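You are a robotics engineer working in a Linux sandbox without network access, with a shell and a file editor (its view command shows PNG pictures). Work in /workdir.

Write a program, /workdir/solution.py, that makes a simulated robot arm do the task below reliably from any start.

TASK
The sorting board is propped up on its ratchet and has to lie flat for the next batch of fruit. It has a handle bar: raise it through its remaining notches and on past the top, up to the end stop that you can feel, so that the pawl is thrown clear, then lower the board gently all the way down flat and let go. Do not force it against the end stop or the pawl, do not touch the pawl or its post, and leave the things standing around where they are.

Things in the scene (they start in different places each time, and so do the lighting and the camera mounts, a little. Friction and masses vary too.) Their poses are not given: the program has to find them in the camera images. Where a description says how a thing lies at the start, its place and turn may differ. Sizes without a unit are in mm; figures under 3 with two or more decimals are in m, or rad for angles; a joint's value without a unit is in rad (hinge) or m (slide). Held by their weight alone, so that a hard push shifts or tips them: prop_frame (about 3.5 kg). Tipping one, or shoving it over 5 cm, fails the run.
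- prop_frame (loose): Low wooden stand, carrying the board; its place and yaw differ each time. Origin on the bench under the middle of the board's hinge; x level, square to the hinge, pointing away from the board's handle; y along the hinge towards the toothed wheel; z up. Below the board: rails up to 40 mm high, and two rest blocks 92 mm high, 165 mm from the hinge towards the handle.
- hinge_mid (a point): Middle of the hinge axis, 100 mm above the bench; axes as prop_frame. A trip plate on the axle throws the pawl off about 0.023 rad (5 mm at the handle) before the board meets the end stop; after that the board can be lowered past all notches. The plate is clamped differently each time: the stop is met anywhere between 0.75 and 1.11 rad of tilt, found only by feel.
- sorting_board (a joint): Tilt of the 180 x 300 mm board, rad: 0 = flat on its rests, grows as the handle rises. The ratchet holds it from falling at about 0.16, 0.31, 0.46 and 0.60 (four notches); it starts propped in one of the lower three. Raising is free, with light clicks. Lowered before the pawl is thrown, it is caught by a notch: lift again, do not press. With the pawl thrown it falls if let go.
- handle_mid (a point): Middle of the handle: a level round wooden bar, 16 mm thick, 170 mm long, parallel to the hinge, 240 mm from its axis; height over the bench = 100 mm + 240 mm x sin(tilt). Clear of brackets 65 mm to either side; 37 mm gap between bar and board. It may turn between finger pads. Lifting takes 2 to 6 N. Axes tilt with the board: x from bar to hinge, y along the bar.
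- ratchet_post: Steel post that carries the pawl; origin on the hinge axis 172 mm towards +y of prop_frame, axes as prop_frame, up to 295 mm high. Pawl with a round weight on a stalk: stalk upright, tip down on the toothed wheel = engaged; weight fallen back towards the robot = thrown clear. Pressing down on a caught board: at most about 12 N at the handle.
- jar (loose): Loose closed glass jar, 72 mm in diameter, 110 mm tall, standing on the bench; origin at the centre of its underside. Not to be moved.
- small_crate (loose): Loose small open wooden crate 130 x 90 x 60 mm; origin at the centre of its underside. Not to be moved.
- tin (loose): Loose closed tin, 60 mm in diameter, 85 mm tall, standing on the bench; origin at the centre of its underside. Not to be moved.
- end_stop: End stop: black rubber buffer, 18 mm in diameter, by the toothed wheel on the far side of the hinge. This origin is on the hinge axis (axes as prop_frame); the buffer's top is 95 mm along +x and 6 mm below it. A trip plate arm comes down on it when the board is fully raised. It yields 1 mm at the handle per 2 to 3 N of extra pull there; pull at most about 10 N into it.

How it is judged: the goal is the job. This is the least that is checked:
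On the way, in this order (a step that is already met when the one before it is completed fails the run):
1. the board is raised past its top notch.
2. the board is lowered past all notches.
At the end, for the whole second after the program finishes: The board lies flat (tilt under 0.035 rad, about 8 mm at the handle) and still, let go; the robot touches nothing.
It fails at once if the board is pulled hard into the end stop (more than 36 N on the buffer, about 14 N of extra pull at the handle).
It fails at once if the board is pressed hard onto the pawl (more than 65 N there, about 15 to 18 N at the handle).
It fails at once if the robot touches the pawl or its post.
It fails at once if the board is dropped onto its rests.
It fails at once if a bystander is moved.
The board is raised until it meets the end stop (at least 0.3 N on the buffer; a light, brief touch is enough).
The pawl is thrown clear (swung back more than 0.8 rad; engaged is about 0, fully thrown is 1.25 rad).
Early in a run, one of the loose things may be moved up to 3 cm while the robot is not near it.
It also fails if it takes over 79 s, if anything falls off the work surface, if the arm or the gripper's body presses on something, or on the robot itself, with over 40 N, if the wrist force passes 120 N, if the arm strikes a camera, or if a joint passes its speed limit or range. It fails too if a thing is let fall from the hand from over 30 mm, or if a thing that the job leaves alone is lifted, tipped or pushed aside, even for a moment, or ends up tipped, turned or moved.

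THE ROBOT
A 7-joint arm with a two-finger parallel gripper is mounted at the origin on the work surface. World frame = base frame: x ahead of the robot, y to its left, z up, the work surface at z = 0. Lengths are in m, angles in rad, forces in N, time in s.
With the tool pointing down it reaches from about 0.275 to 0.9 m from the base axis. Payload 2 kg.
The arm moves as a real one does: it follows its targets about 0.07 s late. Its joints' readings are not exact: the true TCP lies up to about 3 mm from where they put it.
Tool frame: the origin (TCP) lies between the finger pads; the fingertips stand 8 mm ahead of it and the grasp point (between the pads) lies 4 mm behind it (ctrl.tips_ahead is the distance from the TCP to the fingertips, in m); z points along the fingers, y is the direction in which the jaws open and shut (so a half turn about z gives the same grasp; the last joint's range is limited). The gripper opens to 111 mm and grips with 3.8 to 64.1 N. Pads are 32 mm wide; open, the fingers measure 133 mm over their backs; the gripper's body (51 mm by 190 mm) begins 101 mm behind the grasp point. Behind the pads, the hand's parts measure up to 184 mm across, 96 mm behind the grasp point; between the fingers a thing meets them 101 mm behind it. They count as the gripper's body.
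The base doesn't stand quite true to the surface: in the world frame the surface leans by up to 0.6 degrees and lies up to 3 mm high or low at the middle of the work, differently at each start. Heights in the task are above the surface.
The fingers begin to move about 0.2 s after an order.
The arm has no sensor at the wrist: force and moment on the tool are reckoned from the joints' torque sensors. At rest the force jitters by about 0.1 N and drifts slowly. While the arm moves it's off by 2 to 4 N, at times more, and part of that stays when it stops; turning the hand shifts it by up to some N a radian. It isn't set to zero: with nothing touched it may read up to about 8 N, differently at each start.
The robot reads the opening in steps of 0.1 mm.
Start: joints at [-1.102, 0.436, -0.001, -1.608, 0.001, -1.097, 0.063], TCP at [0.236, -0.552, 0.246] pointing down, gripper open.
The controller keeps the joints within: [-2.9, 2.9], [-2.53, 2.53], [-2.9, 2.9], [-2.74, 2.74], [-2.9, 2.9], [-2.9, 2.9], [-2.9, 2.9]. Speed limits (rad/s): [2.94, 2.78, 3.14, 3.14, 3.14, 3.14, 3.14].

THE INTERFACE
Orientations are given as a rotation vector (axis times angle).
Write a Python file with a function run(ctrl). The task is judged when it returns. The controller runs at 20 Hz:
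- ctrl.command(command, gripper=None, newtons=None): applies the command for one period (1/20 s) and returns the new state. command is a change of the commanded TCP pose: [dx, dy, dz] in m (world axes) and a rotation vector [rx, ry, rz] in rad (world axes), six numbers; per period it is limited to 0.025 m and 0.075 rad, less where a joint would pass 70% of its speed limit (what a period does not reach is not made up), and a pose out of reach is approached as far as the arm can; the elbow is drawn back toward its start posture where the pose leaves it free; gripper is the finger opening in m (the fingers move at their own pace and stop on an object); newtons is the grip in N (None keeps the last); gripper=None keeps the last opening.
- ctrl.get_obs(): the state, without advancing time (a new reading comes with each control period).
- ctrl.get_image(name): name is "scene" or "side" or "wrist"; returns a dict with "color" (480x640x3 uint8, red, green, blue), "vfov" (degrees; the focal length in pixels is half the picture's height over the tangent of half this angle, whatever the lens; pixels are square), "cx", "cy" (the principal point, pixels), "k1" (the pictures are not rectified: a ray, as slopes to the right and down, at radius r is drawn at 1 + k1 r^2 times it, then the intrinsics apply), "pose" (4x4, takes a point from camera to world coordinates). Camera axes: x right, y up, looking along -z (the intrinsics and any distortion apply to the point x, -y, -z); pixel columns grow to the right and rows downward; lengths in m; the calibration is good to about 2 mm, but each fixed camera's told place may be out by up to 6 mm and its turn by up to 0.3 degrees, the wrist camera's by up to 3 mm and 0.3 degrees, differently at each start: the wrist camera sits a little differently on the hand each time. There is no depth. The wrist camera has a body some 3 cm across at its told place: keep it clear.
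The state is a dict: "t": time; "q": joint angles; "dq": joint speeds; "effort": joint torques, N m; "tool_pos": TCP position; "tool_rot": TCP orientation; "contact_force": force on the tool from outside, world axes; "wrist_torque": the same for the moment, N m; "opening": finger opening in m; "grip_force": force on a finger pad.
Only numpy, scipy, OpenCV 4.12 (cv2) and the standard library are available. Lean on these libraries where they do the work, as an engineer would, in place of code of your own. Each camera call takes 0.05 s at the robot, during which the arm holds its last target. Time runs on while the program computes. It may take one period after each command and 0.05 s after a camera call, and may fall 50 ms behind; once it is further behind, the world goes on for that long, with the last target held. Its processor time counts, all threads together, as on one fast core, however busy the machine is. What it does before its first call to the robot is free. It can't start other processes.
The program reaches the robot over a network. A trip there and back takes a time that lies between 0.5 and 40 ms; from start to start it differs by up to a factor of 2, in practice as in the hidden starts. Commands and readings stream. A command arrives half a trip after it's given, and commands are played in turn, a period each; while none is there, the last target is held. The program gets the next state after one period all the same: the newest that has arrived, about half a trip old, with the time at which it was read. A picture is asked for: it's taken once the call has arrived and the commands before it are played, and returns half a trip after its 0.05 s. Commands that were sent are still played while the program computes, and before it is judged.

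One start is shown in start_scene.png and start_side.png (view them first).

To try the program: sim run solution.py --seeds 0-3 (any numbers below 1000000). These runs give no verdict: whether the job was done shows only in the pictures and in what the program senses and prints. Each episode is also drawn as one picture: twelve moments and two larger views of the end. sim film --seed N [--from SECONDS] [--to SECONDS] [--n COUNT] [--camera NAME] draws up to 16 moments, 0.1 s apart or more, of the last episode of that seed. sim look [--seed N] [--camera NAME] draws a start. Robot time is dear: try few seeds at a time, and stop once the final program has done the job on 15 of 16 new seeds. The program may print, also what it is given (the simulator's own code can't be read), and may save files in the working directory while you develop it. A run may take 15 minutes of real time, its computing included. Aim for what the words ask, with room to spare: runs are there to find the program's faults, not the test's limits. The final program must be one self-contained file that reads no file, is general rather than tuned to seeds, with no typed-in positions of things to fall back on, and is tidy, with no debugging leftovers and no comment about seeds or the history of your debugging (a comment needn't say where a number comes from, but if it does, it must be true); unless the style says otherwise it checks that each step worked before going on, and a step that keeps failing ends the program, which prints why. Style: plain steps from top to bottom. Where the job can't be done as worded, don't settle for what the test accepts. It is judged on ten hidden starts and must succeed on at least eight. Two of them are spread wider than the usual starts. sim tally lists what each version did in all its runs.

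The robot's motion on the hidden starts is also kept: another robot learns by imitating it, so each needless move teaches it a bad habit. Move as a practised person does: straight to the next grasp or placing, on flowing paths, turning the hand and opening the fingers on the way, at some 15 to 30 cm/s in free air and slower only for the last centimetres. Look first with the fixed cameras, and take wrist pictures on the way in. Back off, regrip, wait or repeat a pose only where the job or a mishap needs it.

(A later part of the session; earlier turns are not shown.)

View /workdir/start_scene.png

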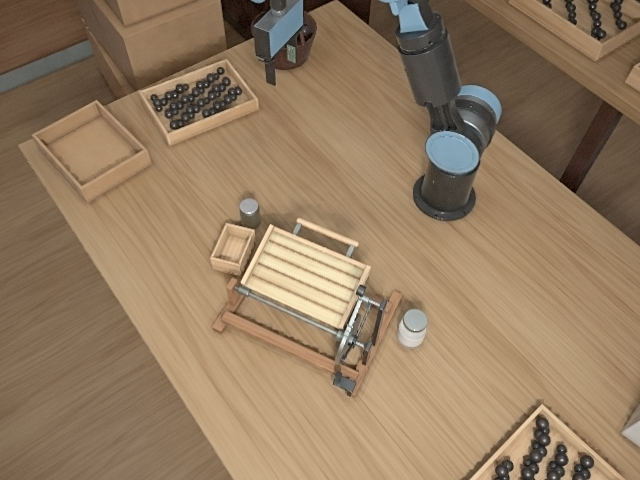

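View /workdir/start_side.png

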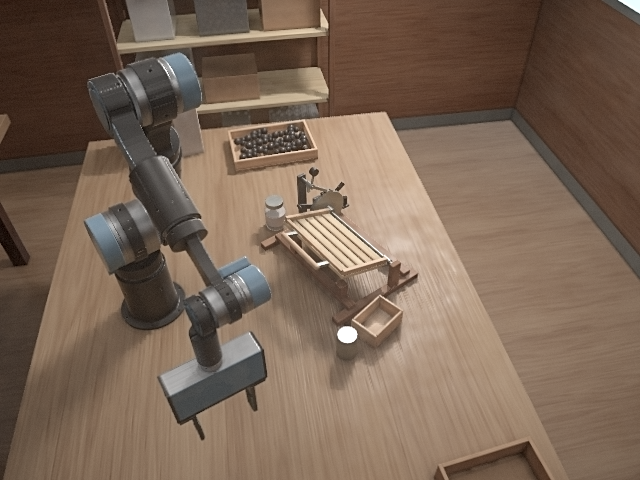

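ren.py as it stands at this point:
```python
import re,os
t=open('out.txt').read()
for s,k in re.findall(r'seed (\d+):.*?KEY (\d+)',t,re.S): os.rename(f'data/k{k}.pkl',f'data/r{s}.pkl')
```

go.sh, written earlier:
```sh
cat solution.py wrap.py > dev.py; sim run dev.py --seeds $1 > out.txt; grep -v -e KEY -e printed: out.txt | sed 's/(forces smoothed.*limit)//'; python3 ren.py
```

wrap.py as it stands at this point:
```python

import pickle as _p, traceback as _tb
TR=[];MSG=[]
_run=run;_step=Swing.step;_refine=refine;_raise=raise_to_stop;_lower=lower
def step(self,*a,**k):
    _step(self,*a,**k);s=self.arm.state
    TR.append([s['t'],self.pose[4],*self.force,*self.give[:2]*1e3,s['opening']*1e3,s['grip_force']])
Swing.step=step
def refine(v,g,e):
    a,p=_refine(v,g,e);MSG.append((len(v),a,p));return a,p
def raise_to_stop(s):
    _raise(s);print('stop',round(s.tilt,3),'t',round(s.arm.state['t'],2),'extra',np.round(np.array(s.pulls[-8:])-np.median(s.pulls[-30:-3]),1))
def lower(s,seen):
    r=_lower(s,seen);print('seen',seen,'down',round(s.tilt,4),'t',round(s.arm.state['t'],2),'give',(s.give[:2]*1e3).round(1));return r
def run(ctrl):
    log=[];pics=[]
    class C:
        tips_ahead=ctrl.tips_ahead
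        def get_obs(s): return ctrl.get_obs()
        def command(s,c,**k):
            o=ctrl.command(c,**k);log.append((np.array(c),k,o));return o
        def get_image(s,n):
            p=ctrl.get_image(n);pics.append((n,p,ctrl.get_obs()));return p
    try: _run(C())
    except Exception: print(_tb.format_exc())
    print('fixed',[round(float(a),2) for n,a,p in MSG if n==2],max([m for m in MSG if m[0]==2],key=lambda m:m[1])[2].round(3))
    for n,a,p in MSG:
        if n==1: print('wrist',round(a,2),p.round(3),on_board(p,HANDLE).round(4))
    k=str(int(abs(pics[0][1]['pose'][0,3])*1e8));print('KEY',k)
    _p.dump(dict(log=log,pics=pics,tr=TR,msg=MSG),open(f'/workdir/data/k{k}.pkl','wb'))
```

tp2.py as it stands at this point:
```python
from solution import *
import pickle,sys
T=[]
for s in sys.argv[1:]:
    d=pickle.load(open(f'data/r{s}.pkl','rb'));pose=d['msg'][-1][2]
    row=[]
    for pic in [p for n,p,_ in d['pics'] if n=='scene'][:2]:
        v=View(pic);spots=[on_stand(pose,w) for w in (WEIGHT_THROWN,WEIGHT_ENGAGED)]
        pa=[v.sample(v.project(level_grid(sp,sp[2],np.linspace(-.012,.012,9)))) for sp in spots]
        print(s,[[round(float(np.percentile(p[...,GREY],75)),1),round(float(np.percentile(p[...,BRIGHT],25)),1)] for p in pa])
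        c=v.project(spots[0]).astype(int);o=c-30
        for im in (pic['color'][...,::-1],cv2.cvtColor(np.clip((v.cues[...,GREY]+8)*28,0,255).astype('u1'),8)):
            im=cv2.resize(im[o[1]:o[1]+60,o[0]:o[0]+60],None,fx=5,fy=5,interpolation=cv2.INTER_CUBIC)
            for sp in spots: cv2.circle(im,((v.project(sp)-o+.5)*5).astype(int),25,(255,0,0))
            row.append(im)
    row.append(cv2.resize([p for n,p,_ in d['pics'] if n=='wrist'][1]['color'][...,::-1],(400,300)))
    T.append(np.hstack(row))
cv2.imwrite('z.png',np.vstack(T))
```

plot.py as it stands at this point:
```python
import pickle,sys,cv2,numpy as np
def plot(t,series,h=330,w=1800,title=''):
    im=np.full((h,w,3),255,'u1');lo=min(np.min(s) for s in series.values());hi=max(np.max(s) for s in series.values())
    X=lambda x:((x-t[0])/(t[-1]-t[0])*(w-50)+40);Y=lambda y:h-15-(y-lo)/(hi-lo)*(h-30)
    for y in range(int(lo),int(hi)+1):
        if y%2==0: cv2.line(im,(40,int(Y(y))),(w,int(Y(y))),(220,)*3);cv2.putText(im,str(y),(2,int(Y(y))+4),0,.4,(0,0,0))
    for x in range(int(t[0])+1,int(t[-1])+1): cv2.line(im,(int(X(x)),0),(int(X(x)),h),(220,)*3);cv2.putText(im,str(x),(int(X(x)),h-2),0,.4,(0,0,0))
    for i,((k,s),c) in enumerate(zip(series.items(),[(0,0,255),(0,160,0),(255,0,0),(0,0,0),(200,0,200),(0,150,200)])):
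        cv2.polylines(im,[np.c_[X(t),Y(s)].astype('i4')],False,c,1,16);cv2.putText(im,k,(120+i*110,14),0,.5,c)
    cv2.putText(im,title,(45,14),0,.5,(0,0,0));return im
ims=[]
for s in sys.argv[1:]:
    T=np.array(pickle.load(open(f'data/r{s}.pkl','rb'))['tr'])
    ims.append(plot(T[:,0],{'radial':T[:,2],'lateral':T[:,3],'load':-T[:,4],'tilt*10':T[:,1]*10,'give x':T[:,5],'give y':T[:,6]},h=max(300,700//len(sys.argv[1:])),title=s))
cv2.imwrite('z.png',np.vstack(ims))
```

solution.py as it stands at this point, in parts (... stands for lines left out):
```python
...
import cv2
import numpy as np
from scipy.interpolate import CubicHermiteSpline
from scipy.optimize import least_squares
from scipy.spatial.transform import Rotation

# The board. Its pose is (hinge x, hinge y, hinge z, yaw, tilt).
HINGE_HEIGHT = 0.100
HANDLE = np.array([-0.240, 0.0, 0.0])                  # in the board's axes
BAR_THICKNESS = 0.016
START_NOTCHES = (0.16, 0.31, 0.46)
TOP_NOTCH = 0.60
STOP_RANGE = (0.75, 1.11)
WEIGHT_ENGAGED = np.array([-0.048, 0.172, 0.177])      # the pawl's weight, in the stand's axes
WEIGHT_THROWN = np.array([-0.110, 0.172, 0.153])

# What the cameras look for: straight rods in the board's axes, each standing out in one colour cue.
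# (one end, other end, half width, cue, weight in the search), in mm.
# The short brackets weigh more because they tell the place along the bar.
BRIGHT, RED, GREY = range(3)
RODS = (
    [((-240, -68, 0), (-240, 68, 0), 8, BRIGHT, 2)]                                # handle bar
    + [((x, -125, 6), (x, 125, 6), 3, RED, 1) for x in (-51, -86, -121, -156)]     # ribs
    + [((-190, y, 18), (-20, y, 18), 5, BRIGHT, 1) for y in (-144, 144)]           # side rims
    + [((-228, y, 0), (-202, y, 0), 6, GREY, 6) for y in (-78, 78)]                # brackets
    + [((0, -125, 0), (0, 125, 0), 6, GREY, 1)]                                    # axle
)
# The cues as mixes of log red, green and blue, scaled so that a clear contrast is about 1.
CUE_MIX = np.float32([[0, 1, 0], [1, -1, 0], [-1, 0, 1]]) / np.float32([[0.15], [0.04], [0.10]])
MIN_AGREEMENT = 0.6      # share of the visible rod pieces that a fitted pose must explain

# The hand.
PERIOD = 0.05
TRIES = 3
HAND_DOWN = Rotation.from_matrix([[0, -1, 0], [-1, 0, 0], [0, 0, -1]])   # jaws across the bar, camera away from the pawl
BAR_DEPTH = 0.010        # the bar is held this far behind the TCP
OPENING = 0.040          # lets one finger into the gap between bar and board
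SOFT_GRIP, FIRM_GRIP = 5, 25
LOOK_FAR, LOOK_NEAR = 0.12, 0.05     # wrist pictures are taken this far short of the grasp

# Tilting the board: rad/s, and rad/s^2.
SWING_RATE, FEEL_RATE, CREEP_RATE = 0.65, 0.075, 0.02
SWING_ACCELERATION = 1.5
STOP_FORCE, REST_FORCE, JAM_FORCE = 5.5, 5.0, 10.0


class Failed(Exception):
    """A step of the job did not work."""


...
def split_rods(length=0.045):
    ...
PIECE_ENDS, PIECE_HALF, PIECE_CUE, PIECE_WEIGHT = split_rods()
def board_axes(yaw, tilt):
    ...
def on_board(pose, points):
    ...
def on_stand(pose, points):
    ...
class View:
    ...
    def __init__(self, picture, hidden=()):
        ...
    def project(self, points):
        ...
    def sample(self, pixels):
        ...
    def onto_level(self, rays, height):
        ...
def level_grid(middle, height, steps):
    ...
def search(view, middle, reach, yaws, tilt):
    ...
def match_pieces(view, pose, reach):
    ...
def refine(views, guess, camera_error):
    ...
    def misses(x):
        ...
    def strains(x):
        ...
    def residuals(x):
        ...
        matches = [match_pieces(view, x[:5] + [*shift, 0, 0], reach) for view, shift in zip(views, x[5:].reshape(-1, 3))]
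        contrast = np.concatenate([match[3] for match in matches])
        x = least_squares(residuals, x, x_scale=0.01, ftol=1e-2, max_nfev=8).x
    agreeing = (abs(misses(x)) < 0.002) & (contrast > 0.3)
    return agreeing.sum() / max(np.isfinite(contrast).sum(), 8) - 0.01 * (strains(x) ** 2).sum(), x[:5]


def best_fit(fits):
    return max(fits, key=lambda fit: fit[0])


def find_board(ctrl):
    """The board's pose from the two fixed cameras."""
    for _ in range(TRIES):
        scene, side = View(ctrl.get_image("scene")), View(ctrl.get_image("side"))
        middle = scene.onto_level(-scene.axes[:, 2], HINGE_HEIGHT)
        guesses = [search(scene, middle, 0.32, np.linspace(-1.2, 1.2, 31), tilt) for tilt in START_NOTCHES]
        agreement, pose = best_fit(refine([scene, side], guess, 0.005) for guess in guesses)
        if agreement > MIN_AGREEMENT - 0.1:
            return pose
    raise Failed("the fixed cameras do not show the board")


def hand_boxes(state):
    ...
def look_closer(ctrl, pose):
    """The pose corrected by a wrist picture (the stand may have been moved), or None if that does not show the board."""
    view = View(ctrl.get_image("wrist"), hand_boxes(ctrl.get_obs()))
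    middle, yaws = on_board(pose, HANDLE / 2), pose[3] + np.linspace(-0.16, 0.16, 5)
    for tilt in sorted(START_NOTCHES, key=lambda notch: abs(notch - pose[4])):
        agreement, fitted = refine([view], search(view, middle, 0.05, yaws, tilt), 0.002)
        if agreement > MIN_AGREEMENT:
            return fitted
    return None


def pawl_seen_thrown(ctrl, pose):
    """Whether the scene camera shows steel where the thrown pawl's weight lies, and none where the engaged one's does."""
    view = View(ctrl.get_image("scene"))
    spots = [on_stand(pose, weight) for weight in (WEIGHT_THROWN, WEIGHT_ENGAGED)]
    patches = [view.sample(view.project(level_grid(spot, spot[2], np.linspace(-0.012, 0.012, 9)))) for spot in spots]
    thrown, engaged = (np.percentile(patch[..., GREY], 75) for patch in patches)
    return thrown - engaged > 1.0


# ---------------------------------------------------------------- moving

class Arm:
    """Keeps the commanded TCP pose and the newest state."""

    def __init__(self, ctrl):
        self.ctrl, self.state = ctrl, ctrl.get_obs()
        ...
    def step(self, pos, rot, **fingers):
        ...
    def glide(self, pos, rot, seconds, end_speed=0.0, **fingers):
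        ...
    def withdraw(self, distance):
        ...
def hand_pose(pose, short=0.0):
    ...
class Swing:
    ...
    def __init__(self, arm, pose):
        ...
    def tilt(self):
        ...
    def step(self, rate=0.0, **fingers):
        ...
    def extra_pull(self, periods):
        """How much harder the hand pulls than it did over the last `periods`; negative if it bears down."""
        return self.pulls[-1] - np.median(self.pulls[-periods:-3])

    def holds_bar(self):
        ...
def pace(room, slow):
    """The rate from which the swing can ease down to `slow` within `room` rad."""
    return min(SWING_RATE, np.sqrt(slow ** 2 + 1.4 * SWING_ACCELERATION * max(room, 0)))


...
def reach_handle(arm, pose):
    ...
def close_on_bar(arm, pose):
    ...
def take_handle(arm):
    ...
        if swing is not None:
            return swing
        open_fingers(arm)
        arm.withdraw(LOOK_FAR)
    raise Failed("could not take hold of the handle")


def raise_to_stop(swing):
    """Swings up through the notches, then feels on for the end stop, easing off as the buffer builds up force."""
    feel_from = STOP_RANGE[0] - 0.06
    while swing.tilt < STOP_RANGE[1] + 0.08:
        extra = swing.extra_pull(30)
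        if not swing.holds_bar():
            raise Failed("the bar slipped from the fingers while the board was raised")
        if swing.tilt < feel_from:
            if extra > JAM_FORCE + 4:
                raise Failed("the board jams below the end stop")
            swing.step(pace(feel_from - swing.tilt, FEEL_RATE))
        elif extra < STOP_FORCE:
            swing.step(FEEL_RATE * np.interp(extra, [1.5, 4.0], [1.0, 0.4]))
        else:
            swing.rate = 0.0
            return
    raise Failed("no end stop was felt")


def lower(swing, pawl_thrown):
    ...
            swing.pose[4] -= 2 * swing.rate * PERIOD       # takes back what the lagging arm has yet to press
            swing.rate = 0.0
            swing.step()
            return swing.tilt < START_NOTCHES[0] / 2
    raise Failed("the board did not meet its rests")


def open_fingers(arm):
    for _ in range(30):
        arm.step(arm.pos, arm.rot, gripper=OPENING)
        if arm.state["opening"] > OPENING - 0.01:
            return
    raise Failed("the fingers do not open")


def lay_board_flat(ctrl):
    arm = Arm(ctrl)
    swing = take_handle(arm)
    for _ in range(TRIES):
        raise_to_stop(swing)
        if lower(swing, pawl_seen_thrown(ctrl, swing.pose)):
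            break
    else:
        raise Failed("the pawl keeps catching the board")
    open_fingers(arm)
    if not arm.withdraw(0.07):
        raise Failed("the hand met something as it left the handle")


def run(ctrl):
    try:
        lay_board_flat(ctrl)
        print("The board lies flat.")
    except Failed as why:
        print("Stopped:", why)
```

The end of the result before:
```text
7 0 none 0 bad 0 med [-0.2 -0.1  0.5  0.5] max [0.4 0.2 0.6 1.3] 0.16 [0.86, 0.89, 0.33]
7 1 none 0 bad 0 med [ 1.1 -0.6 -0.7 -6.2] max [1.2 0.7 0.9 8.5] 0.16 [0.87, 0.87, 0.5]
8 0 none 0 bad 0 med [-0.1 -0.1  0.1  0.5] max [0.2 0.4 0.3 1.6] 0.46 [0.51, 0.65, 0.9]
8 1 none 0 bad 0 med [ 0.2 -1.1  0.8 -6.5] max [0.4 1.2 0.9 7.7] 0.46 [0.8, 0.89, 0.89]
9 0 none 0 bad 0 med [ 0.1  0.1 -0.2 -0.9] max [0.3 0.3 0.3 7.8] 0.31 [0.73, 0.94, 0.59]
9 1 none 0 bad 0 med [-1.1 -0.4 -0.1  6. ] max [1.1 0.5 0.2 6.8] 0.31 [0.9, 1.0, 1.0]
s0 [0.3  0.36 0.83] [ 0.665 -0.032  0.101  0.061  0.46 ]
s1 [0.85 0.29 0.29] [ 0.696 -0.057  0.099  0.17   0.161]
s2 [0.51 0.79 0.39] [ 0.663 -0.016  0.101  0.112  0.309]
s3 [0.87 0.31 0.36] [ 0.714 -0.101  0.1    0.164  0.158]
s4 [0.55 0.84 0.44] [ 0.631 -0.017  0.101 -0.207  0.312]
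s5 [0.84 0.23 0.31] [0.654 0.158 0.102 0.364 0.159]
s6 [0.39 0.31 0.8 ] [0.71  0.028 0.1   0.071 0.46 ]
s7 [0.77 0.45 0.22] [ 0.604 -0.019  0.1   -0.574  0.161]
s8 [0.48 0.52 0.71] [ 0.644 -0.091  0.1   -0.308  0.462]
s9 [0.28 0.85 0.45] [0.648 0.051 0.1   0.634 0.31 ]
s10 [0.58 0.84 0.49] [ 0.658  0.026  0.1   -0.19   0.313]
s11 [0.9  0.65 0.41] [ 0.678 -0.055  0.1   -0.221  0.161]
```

```bash
cd /workdir; python3 - <<'E'
s=open('solution.py').read()
def rep(a,b):
    global s
    assert s.count(a)==1,a
    s=s.replace(a,b)
def between(a,b,new):
    global s
    i,j=s.index(a),s.index(b);s=s[:i]+new+s[j:]
between("    middle, yaws = on_board(pose, HANDLE / 2)","# ---------------------------------------------------------------- moving",'''    notch = min(START_NOTCHES, key=lambda tilt: abs(tilt - pose[4]))
    guess = search(view, on_board(pose, HANDLE / 2), 0.05, pose[3] + np.linspace(-0.16, 0.16, 5), notch)
    score, pose = refine([view], guess, 0.002)
    return pose if score > MIN_SCORE else None


def look_at_pawl(ctrl, pose):
    """"thrown", "engaged" or "unclear", by the place where the scene camera shows the steel of the pawl's weight."""
    view = View(ctrl.get_image("scene"))
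    spots = [on_stand(pose, weight) for weight in (WEIGHT_THROWN, WEIGHT_ENGAGED)]
    patches = [view.sample(view.project(level_grid(spot, spot[2], np.linspace(-0.016, 0.016, 13)))) for spot in spots]
    thrown, engaged = (np.percentile(patch[..., GREY], 95) for patch in patches)
    if thrown > engaged + 0.7:
        return "thrown"
    return "engaged" if engaged > thrown + 0.7 else "unclear"


''')
rep('''    """"thrown", "engaged" or "unclear", by the place where the scene camera shows the steel of the pawl's weight."""''','''    """Tells "thrown", "engaged" or "unclear" by where the scene camera shows the steel of the pawl's weight."""''')
rep('''def best_fit(fits):
    return max(fits, key=lambda fit: fit[0])


''','')
rep('''        agreement, pose = best_fit(refine([scene, side], guess, 0.005) for guess in guesses)
        if agreement > MIN_AGREEMENT - 0.1:''','''        score, pose = max((refine([scene, side], guess, 0.005) for guess in guesses), key=lambda fit: fit[0])
        if score > MIN_SCORE:''')
rep("MIN_AGREEMENT = 0.6      # share of the visible rod pieces that a fitted pose must explain","MIN_SCORE = 0.45         # a fitted pose that scores less is not trusted")
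rep("0.65, 0.075, 0.02","0.55, 0.075, 0.02")
rep("STOP_FORCE, REST_FORCE, JAM_FORCE = 5.5, 5.0, 10.0","""
# Changes of force that tell a contact. The touch on the end stop is light: some 7 N there shift the stand.
STOP_FORCE, REST_FORCE, JAM_FORCE = 3.5, 4.0, 12.0""")
rep("self.pulls[-periods:-3])","self.pulls[-periods:-3]) if len(self.pulls) > 5 else 0.0")
between("def raise_to_stop","def open_fingers",'''def check_hold(swing):
    if not swing.holds_bar():
        raise Failed("the bar slipped from the fingers")


def raise_to_stop(swing):
    """Swings up through the notches, then feels on for the end stop, easing off as the buffer builds up force."""
    feel_from = STOP_RANGE[0] - 0.06
    while swing.tilt < feel_from:
        swing.step(pace(feel_from - swing.tilt, FEEL_RATE))
        check_hold(swing)
        if swing.pulls[-1] > MAX_LIFT + JAM_FORCE:
            raise Failed("the board jams below the end stop")
    swing.pulls.clear()
    while (extra := swing.extra_pull(30)) < STOP_FORCE:
        swing.step(FEEL_RATE * np.interp(extra, [1.2, 2.8], [1.0, 0.4]))
        check_hold(swing)
        if swing.tilt > STOP_RANGE[1] + 0.07:
            raise Failed("no end stop was felt")
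    swing.rate = 0.0


def leave_stop(swing):
    """Starts down, far enough to unload the buffer."""
    clear_at = swing.tilt - 0.05
    while swing.tilt > clear_at:
        swing.step(-SWING_RATE)
    swing.pulls.clear()


def lower(swing, pawl_thrown):
    """Lowers the board until something bears it, and returns whether that is its rests.
    Unless the pawl is known to be thrown, it creeps past the top notch, where the pawl would catch it."""
    while swing.tilt > -0.05:
        if pawl_thrown or swing.tilt < TOP_NOTCH - 0.02:
            room, slow = swing.tilt - 0.025, CREEP_RATE
        else:
            room, slow = swing.tilt - TOP_NOTCH - 0.025, CREEP_RATE / 2
        swing.step(-pace(room, slow))
        check_hold(swing)
        if -swing.extra_pull(10) > (REST_FORCE if room < 0 else JAM_FORCE):
            swing.pose[4] -= 2 * swing.rate * PERIOD       # takes back what the lagging arm has yet to press
            swing.rate = 0.0
            swing.step()
            return swing.tilt < START_NOTCHES[0] / 2
    raise Failed("the board did not meet its rests")


''')
rep("STOP_RANGE = (0.75, 1.11)\n","STOP_RANGE = (0.75, 1.11)\nMAX_LIFT = 6.0\n")
rep('''        if lower(swing, pawl_seen_thrown(ctrl, swing.pose)):
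            break
    else:
        raise Failed("the pawl keeps catching the board")''','''        pawl = look_at_pawl(ctrl, swing.pose)
        leave_stop(swing)
        if pawl != "engaged" and lower(swing, pawl == "thrown"):
            break
    else:
        raise Failed("the pawl is not thrown clear")''')
open('solution.py','w').write(s)
s=open('wrap.py').read()
rep("'extra',np.round(","'noise',np.round(max([s.pulls[i]-np.median(s.pulls[max(0,i-29):i-2]) for i in range(5,len(s.pulls)-9)]+[0]),1),'extra',np.round(")
open('wrap.py','w').write(s)
E
sed -i 's/np.linspace(-.012,.012,9)/np.linspace(-.016,.016,13)/; s/GREY\],75/GREY],95/' tp2.py; sed -i 's/best_fit(r)/max(r,key=lambda f:f[0])/' tf.py; python3 tp2.py 7 8
sh go.sh 8-11; python3 plot.py 8 9 10 11
```

View /workdir/z.png

```text
7 [[-3.1, 33.3], [-1.2, 29.1]]
7 [[-1.2, 28.9], [-1.6, 30.9]]
8 [[-3.3, 28.9], [-0.8, 25.3]]
8 [[-1.0, 25.9], [-1.6, 27.2]]
seed 8: ran (20.67 s, 0.54 s of it while the program computed)
  peaks : {'wrist_N': 12.09, 'joint_speed': 0.34}
    stop 0.977 t 10.28 noise 1.0 extra [-0.2  0.1  0.2  0.1  1.1  2.2  3.4  3.7]
    seen False down 0.0028 t 18.3 give [-0.7 -0.6]
    The board lies flat.
    fixed [0.48, 0.52, 0.71] [ 0.644 -0.091  0.1   -0.308  0.462]
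    wrist 0.9 [ 0.64  -0.084  0.101 -0.294  0.46 ] [ 0.4341 -0.022   0.2073]
    wrist 0.88 [ 0.64  -0.087  0.101 -0.3    0.46 ] [ 0.4342 -0.023   0.2079]
seed 9: ran (18.47 s, 0.62 s of it while the program computed)
  peaks : {'wrist_N': 9.8, 'joint_speed': 0.21}
    stop 0.837 t 8.53 noise 0.6 extra [-0.1  0.3  0.2  0.2  0.3  1.6  2.9  3.9]
    seen False down 0.0068 t 16.11 give [ 2.3 -0.4]
    The board lies flat.
    fixed [0.28, 0.85, 0.45] [0.648 0.051 0.1   0.634 0.31 ]
    wrist 0.94 [0.653 0.049 0.099 0.658 0.31 ] [ 0.4717 -0.0912  0.172 ]
    wrist 1.0 [0.651 0.049 0.099 0.663 0.31 ] [ 0.471  -0.0921  0.172 ]
seed 10: ran (15.44 s, 0.59 s of it while the program computed)
  peaks : {'wrist_N': 12.89, 'joint_speed': 0.34}
    stop 0.886 t 9.68 noise 1.0 extra [0.6 0.5 0.7 0.7 0.7 1.9 3.4 4. ]
    seen True down -0.0007 t 13.07 give [-2.6 -1. ]
    The board lies flat.
    fixed [0.58, 0.84, 0.49] [ 0.658  0.026  0.1   -0.19   0.313]
    wrist 0.99 [ 0.66   0.021  0.102 -0.175  0.31 ] [0.4351 0.0613 0.1749]
    wrist 0.89 [ 0.66   0.02   0.101 -0.179  0.31 ] [0.4355 0.0608 0.1742]
seed 11: ran (22.86 s, 0.61 s of it while the program computed)
  peaks : {'wrist_N': 15.73, 'joint_speed': 0.36}
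    stop 1.114 t 12.75 noise 1.1 extra [-0.7 -0.3  0.2 -0.3 -0.2  1.8  2.9  3.8]
    seen False down 0.0138 t 20.48 give [ 0.  -0.8]
    The board lies flat.
    fixed [0.9, 0.65, 0.41] [ 0.678 -0.055  0.1   -0.221  0.161]
    wrist 0.93 [ 0.678 -0.047  0.098 -0.208  0.16 ] [0.4465 0.0025 0.1358]
    wrist 0.98 [ 0.678 -0.048  0.097 -0.209  0.16 ] [0.4464 0.001  0.1356]
seed 8 drawn, picture: /workdir/pics/film_31_8.png
seed 9 drawn, picture: /workdir/pics/film_31_9.png
seed 10 drawn, picture: /workdir/pics/film_31_10.png
seed 11 drawn, picture: /workdir/pics/film_31_11.png
4 run
```

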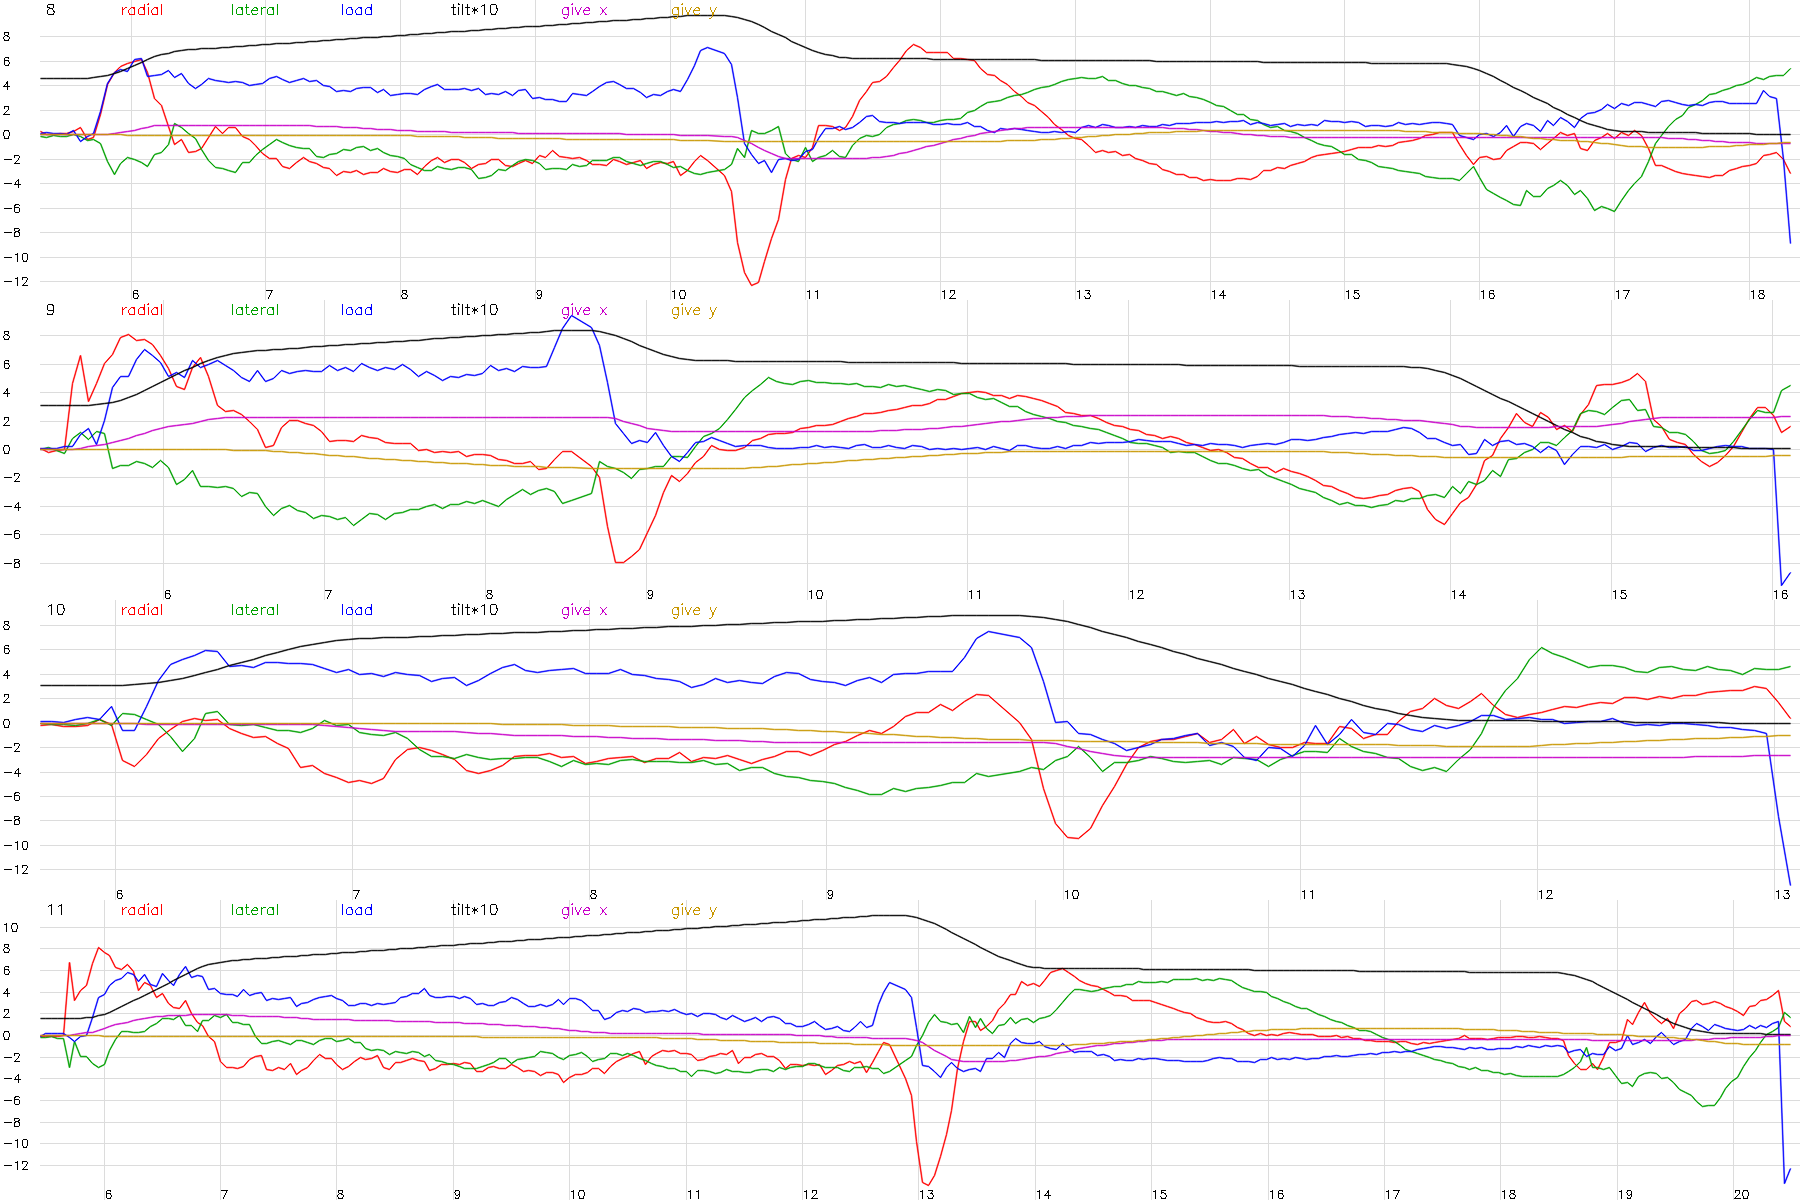

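```bash
cd /workdir; python3 - <<'E'
s=open('solution.py').read()
def rep(a,b):
    global s
    assert s.count(a)==1,a
    s=s.replace(a,b)
def between(a,b,new):
    global s
    i,j=s.index(a),s.index(b);s=s[:i]+new+s[j:]
between("    spots = [on_stand","# ---------------------------------------------------------------- moving",'''    for verdict, weight in (("thrown", WEIGHT_THROWN), ("engaged", WEIGHT_ENGAGED)):
        spot = on_stand(pose, weight)
        grey = view.sample(view.project(level_grid(spot, spot[2], np.linspace(-0.018, 0.018, 13))))[..., GREY]
        if np.percentile(grey, 95) - np.percentile(grey, 25) > 1.2:
            return verdict
    return "unclear"


''')
rep("    return min(SWING_RATE, np.sqrt(slow ** 2 + 1.4 * SWING_ACCELERATION * max(room, 0)))","    return min(SWING_RATE, slow + 4.0 * max(room, 0))")
rep("swing.tilt - 0.025, CREEP","swing.tilt - 0.016, CREEP")
rep("(REST_FORCE if room < 0 else JAM_FORCE)","(REST_FORCE if room < 0.02 else JAM_FORCE)")
rep("swing.tilt - TOP_NOTCH - 0.025","swing.tilt - TOP_NOTCH - 0.02")
open('solution.py','w').write(s)
E
cat > tp3.py <<'E'
from solution import *
import pickle,sys
for s in sys.argv[1:]:
    d=pickle.load(open(f'data/r{s}.pkl','rb'));pose=d['msg'][-1][2];o=[]
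    for pic in [p for n,p,_ in d['pics'] if n=='scene'][:2]:
        v=View(pic);spots=[on_stand(pose,w) for w in (WEIGHT_THROWN,WEIGHT_ENGAGED)]
        pa=[v.sample(v.project(level_grid(sp,sp[2],np.linspace(-.018,.018,13))))[...,GREY] for sp in spots]
        o.append([round(float(np.percentile(p,95)-np.percentile(p,25)),1) for p in pa])
    print(s,'start',o[0],'top',o[1:])
E
python3 tp3.py 7 8 9 10 11
cat > pv.py <<'E'
import sys,pickle,numpy as np,cv2
src=open('plot.py').read().split('ims=[]')[0];exec(src)
ims=[]
for s in sys.argv[1:]:
    L=pickle.load(open(f'data/r{s}.pkl','rb'))['log'];t=np.array([o['t'] for *_,o in L]);P=np.array([o['tool_pos'] for *_,o in L])
    v=np.linalg.norm(np.diff(P,axis=0),axis=1)/np.maximum(np.diff(t),1e-3)
    ims.append(plot(t[1:],{'cm/s':v*100,'open cm':np.array([o['opening'] for *_,o in L])[1:]*100,'z cm':P[1:,2]*100},h=400,title=s))
cv2.imwrite('z.png',np.vstack(ims))
E
python3 pv.py 10 7
```

View /workdir/z.png

```text
7 start [1.0, 1.9] top [[2.9, 3.1]]
8 start [0.8, 2.3] top [[3.4, 3.3]]
9 start [0.7, 3.5] top [[3.5, 2.9]]
10 start [1.1, 2.1] top [[3.0, 2.5]]
11 start [1.2, 2.2] top [[4.2, 2.9]]
```

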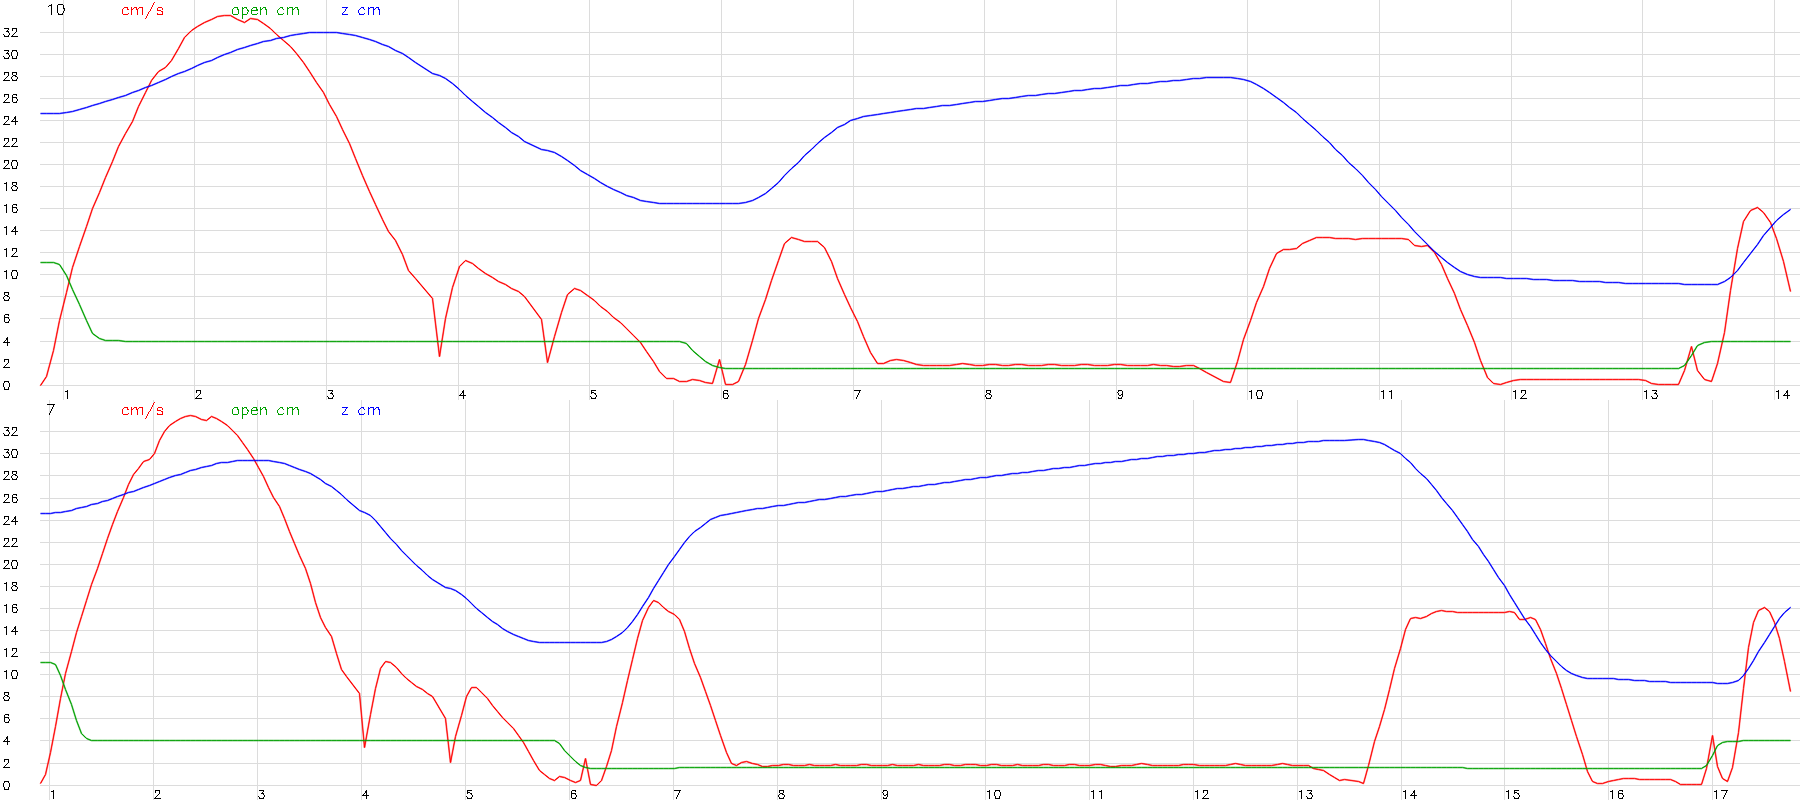

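```bash
cd /workdir; sed -i 's/np.percentile(grey, 25) > 1.2/np.percentile(grey, 25) > 1.9/' solution.py
cat > fault.py <<'E'

_r2=raise_to_stop;_lp=look_at_pawl;_lc=look_closer;_fb=find_board;N=dict(r=0,c=0,f=0)
def raise_to_stop(s):
    N['r']+=1
    if N['r']>2: return _r2(s)
    while s.tilt<.72: s.step(pace(.69-s.tilt,FEEL_RATE))
    s.rate=0.
def look_at_pawl(c,p):
    v=_lp(c,p);print('pawl',v);return 'unclear' if N['r']==2 else v
def look_closer(c,p):
    N['c']+=1;p=_lc(c,p)
    return p+[0,0,.03,0,0] if N['c']==2 else p
def find_board(c):
    N['f']+=1;p=_fb(c)
    return p+[.022,-.02,0,.05,0] if N['f']==1 else p
E
cat solution.py wrap.py fault.py > dev.py; sim run dev.py --seeds 11 > out.txt; cat out.txt; python3 ren.py; python3 plot.py 11; python3 tp3.py 11
```

View /workdir/z.png

```text
seed 11: ran (33.69 s, 1.07 s of it while the program computed)
  peaks (forces smoothed over 0.04 s; joint_speed as a share of its limit): {'wrist_N': 48.19, 'joint_speed': 0.35}
  printed:
    pawl thrown
    seen True down 0.5621 t 14.91 give [-0.3 -0.1]
    pawl thrown
    seen False down 0.5711 t 21.13 give [-2.3  0.9]
    stop 1.083 t 26.98 noise 0.8 extra [-0.1  0.2  0.1  0.1  0.5  1.6  2.9  3.6]
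    pawl thrown
    seen True down -0.0146 t 31.32 give [-3.3 -0. ]
    The board lies flat.
    fixed [0.9, 0.65, 0.41, 0.94, 0.63, 0.38] [ 0.678 -0.055  0.1   -0.221  0.16 ]
    wrist 0.93 [ 0.678 -0.045  0.098 -0.208  0.16 ] [0.4464 0.0041 0.136 ]
    wrist 0.98 [ 0.678 -0.048  0.098 -0.21   0.16 ] [0.4464 0.0013 0.1357]
    wrist 0.93 [ 0.678 -0.047  0.098 -0.208  0.16 ] [0.4465 0.0022 0.1358]
    wrist 0.98 [ 0.678 -0.048  0.097 -0.209  0.16 ] [0.4465 0.0012 0.1357]
    KEY 105212355
seed 11 drawn, picture: /workdir/pics/film_32_11.png
1 run
11 start [1.2, 2.2] top [[1.2, 2.2]]
```

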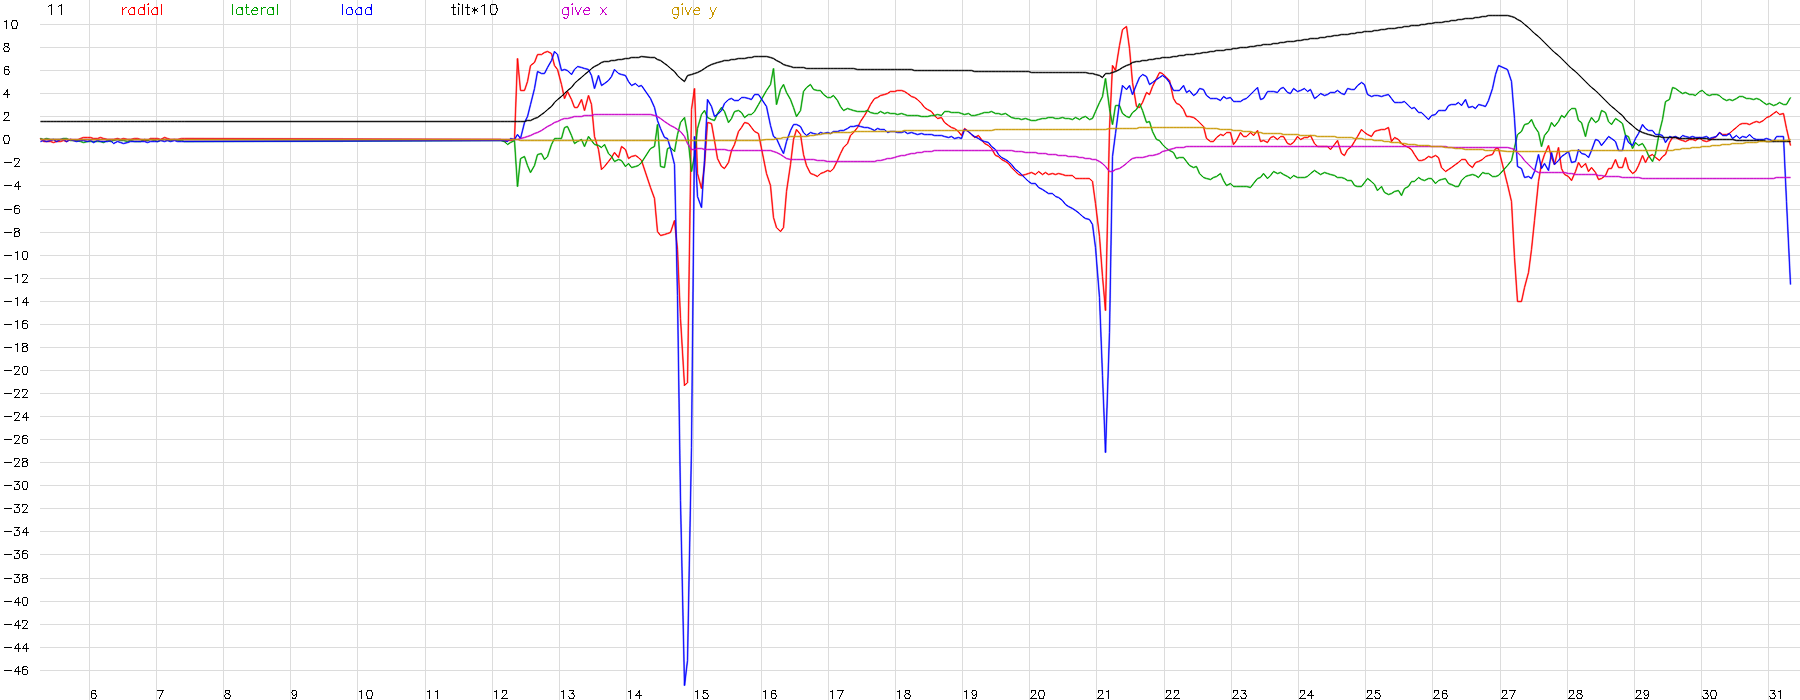

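```bash
cd /workdir; cp data/r11.pkl data/rF11.pkl; cat > tp3.py <<'E'
from solution import *
import pickle,sys
for s in sys.argv[1:]:
    d=pickle.load(open(f'data/r{s}.pkl','rb'));pose=d['msg'][-1][2];o=[]
    for pic in [p for n,p,_ in d['pics'] if n=='scene']:
        v=View(pic);spots=[on_stand(pose,w) for w in (WEIGHT_THROWN,WEIGHT_ENGAGED)]
        pa=[v.sample(v.project(level_grid(sp,sp[2],np.linspace(-.018,.018,13))))[...,GREY] for sp in spots]
        ax=v.sample(v.project(level_grid(on_stand(pose,np.array([0,.172,0])),.1,np.linspace(-.018,.018,13))))[...,GREY]
        o.append([round(float(np.percentile(p,95)),1) for p in pa+[ax]])
    print(s,o)
E
python3 tp3.py 7 8 9 10 F11
```

```text
7 [[-3.1, -1.4, -1.3], [-1.3, -1.6, -1.1]]
8 [[-3.3, -0.7, 0.2], [-1.4, -1.3, 0.3]]
9 [[-3.2, 0.1, 0.4], [-0.0, -0.6, 0.4]]
10 [[-2.8, -0.9, -0.0], [-1.1, -1.8, 0.2]]
F11 [[-3.1, -0.2, 0.4], [-3.1, -0.2, 0.4], [-3.3, -0.0, 0.4], [-3.3, 0.0, 0.5], [-0.7, -1.1, 0.4]]
```

```bash
cd /workdir; python3 - <<'E'
s=open('solution.py').read()
def rep(a,b):
    global s
    assert s.count(a)==1,a
    s=s.replace(a,b)
def between(a,b,new):
    global s
    i,j=s.index(a),s.index(b);s=s[:i]+new+s[j:]
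between("def look_at_pawl","# ---------------------------------------------------------------- moving",'''def pawl_seen_thrown(ctrl, pose):
    """Whether the scene camera shows steel where the thrown pawl's weight lies. The engaged weight's place
    gives the colour of steel to compare with: it shows either that weight or the thrown pawl's arm."""
    view = View(ctrl.get_image("scene"))
    spots = [on_stand(pose, weight) for weight in (WEIGHT_THROWN, WEIGHT_ENGAGED)]
    patches = [view.sample(view.project(level_grid(spot, spot[2], np.linspace(-0.018, 0.018, 13)))) for spot in spots]
    grey, steel = (np.percentile(patch[..., GREY], 95) for patch in patches)
    return grey > steel - 0.8


''')
between("def leave_stop","        swing.step(-pace(room, slow))",'''def lower(swing, pawl_thrown):
    """Lowers the board from the end stop until something bears it, and returns whether that is its rests.
    Unless the pawl is known to be thrown, it feels its way past the top notch, where the pawl would catch it."""
    off_buffer = swing.tilt - 0.05
    while swing.tilt > off_buffer:
        swing.step(-SWING_RATE)
    swing.pulls.clear()
    while swing.tilt > -0.05:
        if pawl_thrown or swing.tilt < TOP_NOTCH - 0.05:
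            room, slow = swing.tilt - 0.016, CREEP_RATE
        else:
            room, slow = swing.tilt - TOP_NOTCH - 0.025, FEEL_RATE
''')
rep('''        pawl = look_at_pawl(ctrl, swing.pose)
        leave_stop(swing)
        if pawl != "engaged" and lower(swing, pawl == "thrown"):
            break
    else:
        raise Failed("the pawl is not thrown clear")''','''        thrown = pawl_seen_thrown(ctrl, swing.pose)
        print(f"End stop felt at {swing.tilt:.2f} rad; the pawl is {'seen' if thrown else 'not seen'} thrown.")
        if lower(swing, thrown):
            break
    else:
        raise Failed("the pawl keeps catching the board")
    print(f"Rests felt at {swing.tilt:.3f} rad.")''')
rep('print("The board lies flat.")','print("The board lies flat and is let go.")')
open('solution.py','w').write(s)
E
cat > fault.py <<'E'

_r2=raise_to_stop;N=dict(r=0)
def raise_to_stop(s):
    N['r']+=1
    if N['r']>1: return _r2(s)
    while s.tilt<.74: s.step(pace(.69-s.tilt,FEEL_RATE))
    s.rate=0.
E
cat solution.py wrap.py fault.py > dev.py; sim run dev.py --seeds 7-8 > out.txt; cat out.txt; python3 ren.py; python3 plot.py 7 8; python3 tp3.py 7 8
```

View /workdir/z.png

```text
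seed 7: ran (21.37 s, 0.56 s of it while the program computed)
  peaks (forces smoothed over 0.04 s; joint_speed as a share of its limit): {'wrist_N': 13.89, 'joint_speed': 0.42}
  printed:
    End stop felt at 0.74 rad; the pawl is not seen thrown.
    seen False down 0.6077 t 9.12 give [-2.3 -0.5]
    stop 1.128 t 15.47 noise 1.4 extra [-0.5 -0.2 -0.3 -0.1  0.5  1.5  3.   4. ]
    End stop felt at 1.13 rad; the pawl is seen thrown.
    seen True down 0.003 t 19.0 give [-2.9 -2.5]
    Rests felt at 0.003 rad.
    The board lies flat and is let go.
    fixed [0.77, 0.45, 0.22] [ 0.604 -0.019  0.1   -0.574  0.161]
    wrist 0.86 [ 0.61  -0.018  0.102 -0.562  0.16 ] [0.4099 0.1084 0.1403]
    wrist 0.89 [ 0.61  -0.021  0.101 -0.571  0.16 ] [0.4108 0.1074 0.1392]
    KEY 104427529
seed 8: ran (18.51 s, 0.54 s of it while the program computed)
  peaks (forces smoothed over 0.04 s; joint_speed as a share of its limit): {'wrist_N': 12.76, 'joint_speed': 0.34}
  printed:
    End stop felt at 0.74 rad; the pawl is not seen thrown.
    seen False down 0.6082 t 8.2 give [-0.8 -0.1]
    stop 0.981 t 12.6 noise 1.9 extra [-0.8 -0.4 -0.8 -0.9 -0.1  1.2  2.5  3.6]
    End stop felt at 0.98 rad; the pawl is seen thrown.
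    seen True down -0.002 t 16.13 give [-1.1 -1. ]
    Rests felt at -0.002 rad.
    The board lies flat and is let go.
    fixed [0.48, 0.52, 0.71] [ 0.644 -0.091  0.1   -0.308  0.462]
    wrist 0.9 [ 0.64  -0.084  0.101 -0.294  0.46 ] [ 0.4341 -0.022   0.2073]
    wrist 0.88 [ 0.64  -0.087  0.101 -0.3    0.46 ] [ 0.4342 -0.023   0.2079]
    KEY 108106227
seed 7 drawn, picture: /workdir/pics/film_34_7.png
seed 8 drawn, picture: /workdir/pics/film_34_8.png
2 run
7 [[-3.1, -1.4, -1.4], [-3.3, -0.8, -0.9], [-1.3, -1.5, -1.0]]
8 [[-3.3, -0.7, 0.2], [-3.4, -0.7, 0.2], [-1.4, -1.3, 0.3]]
```

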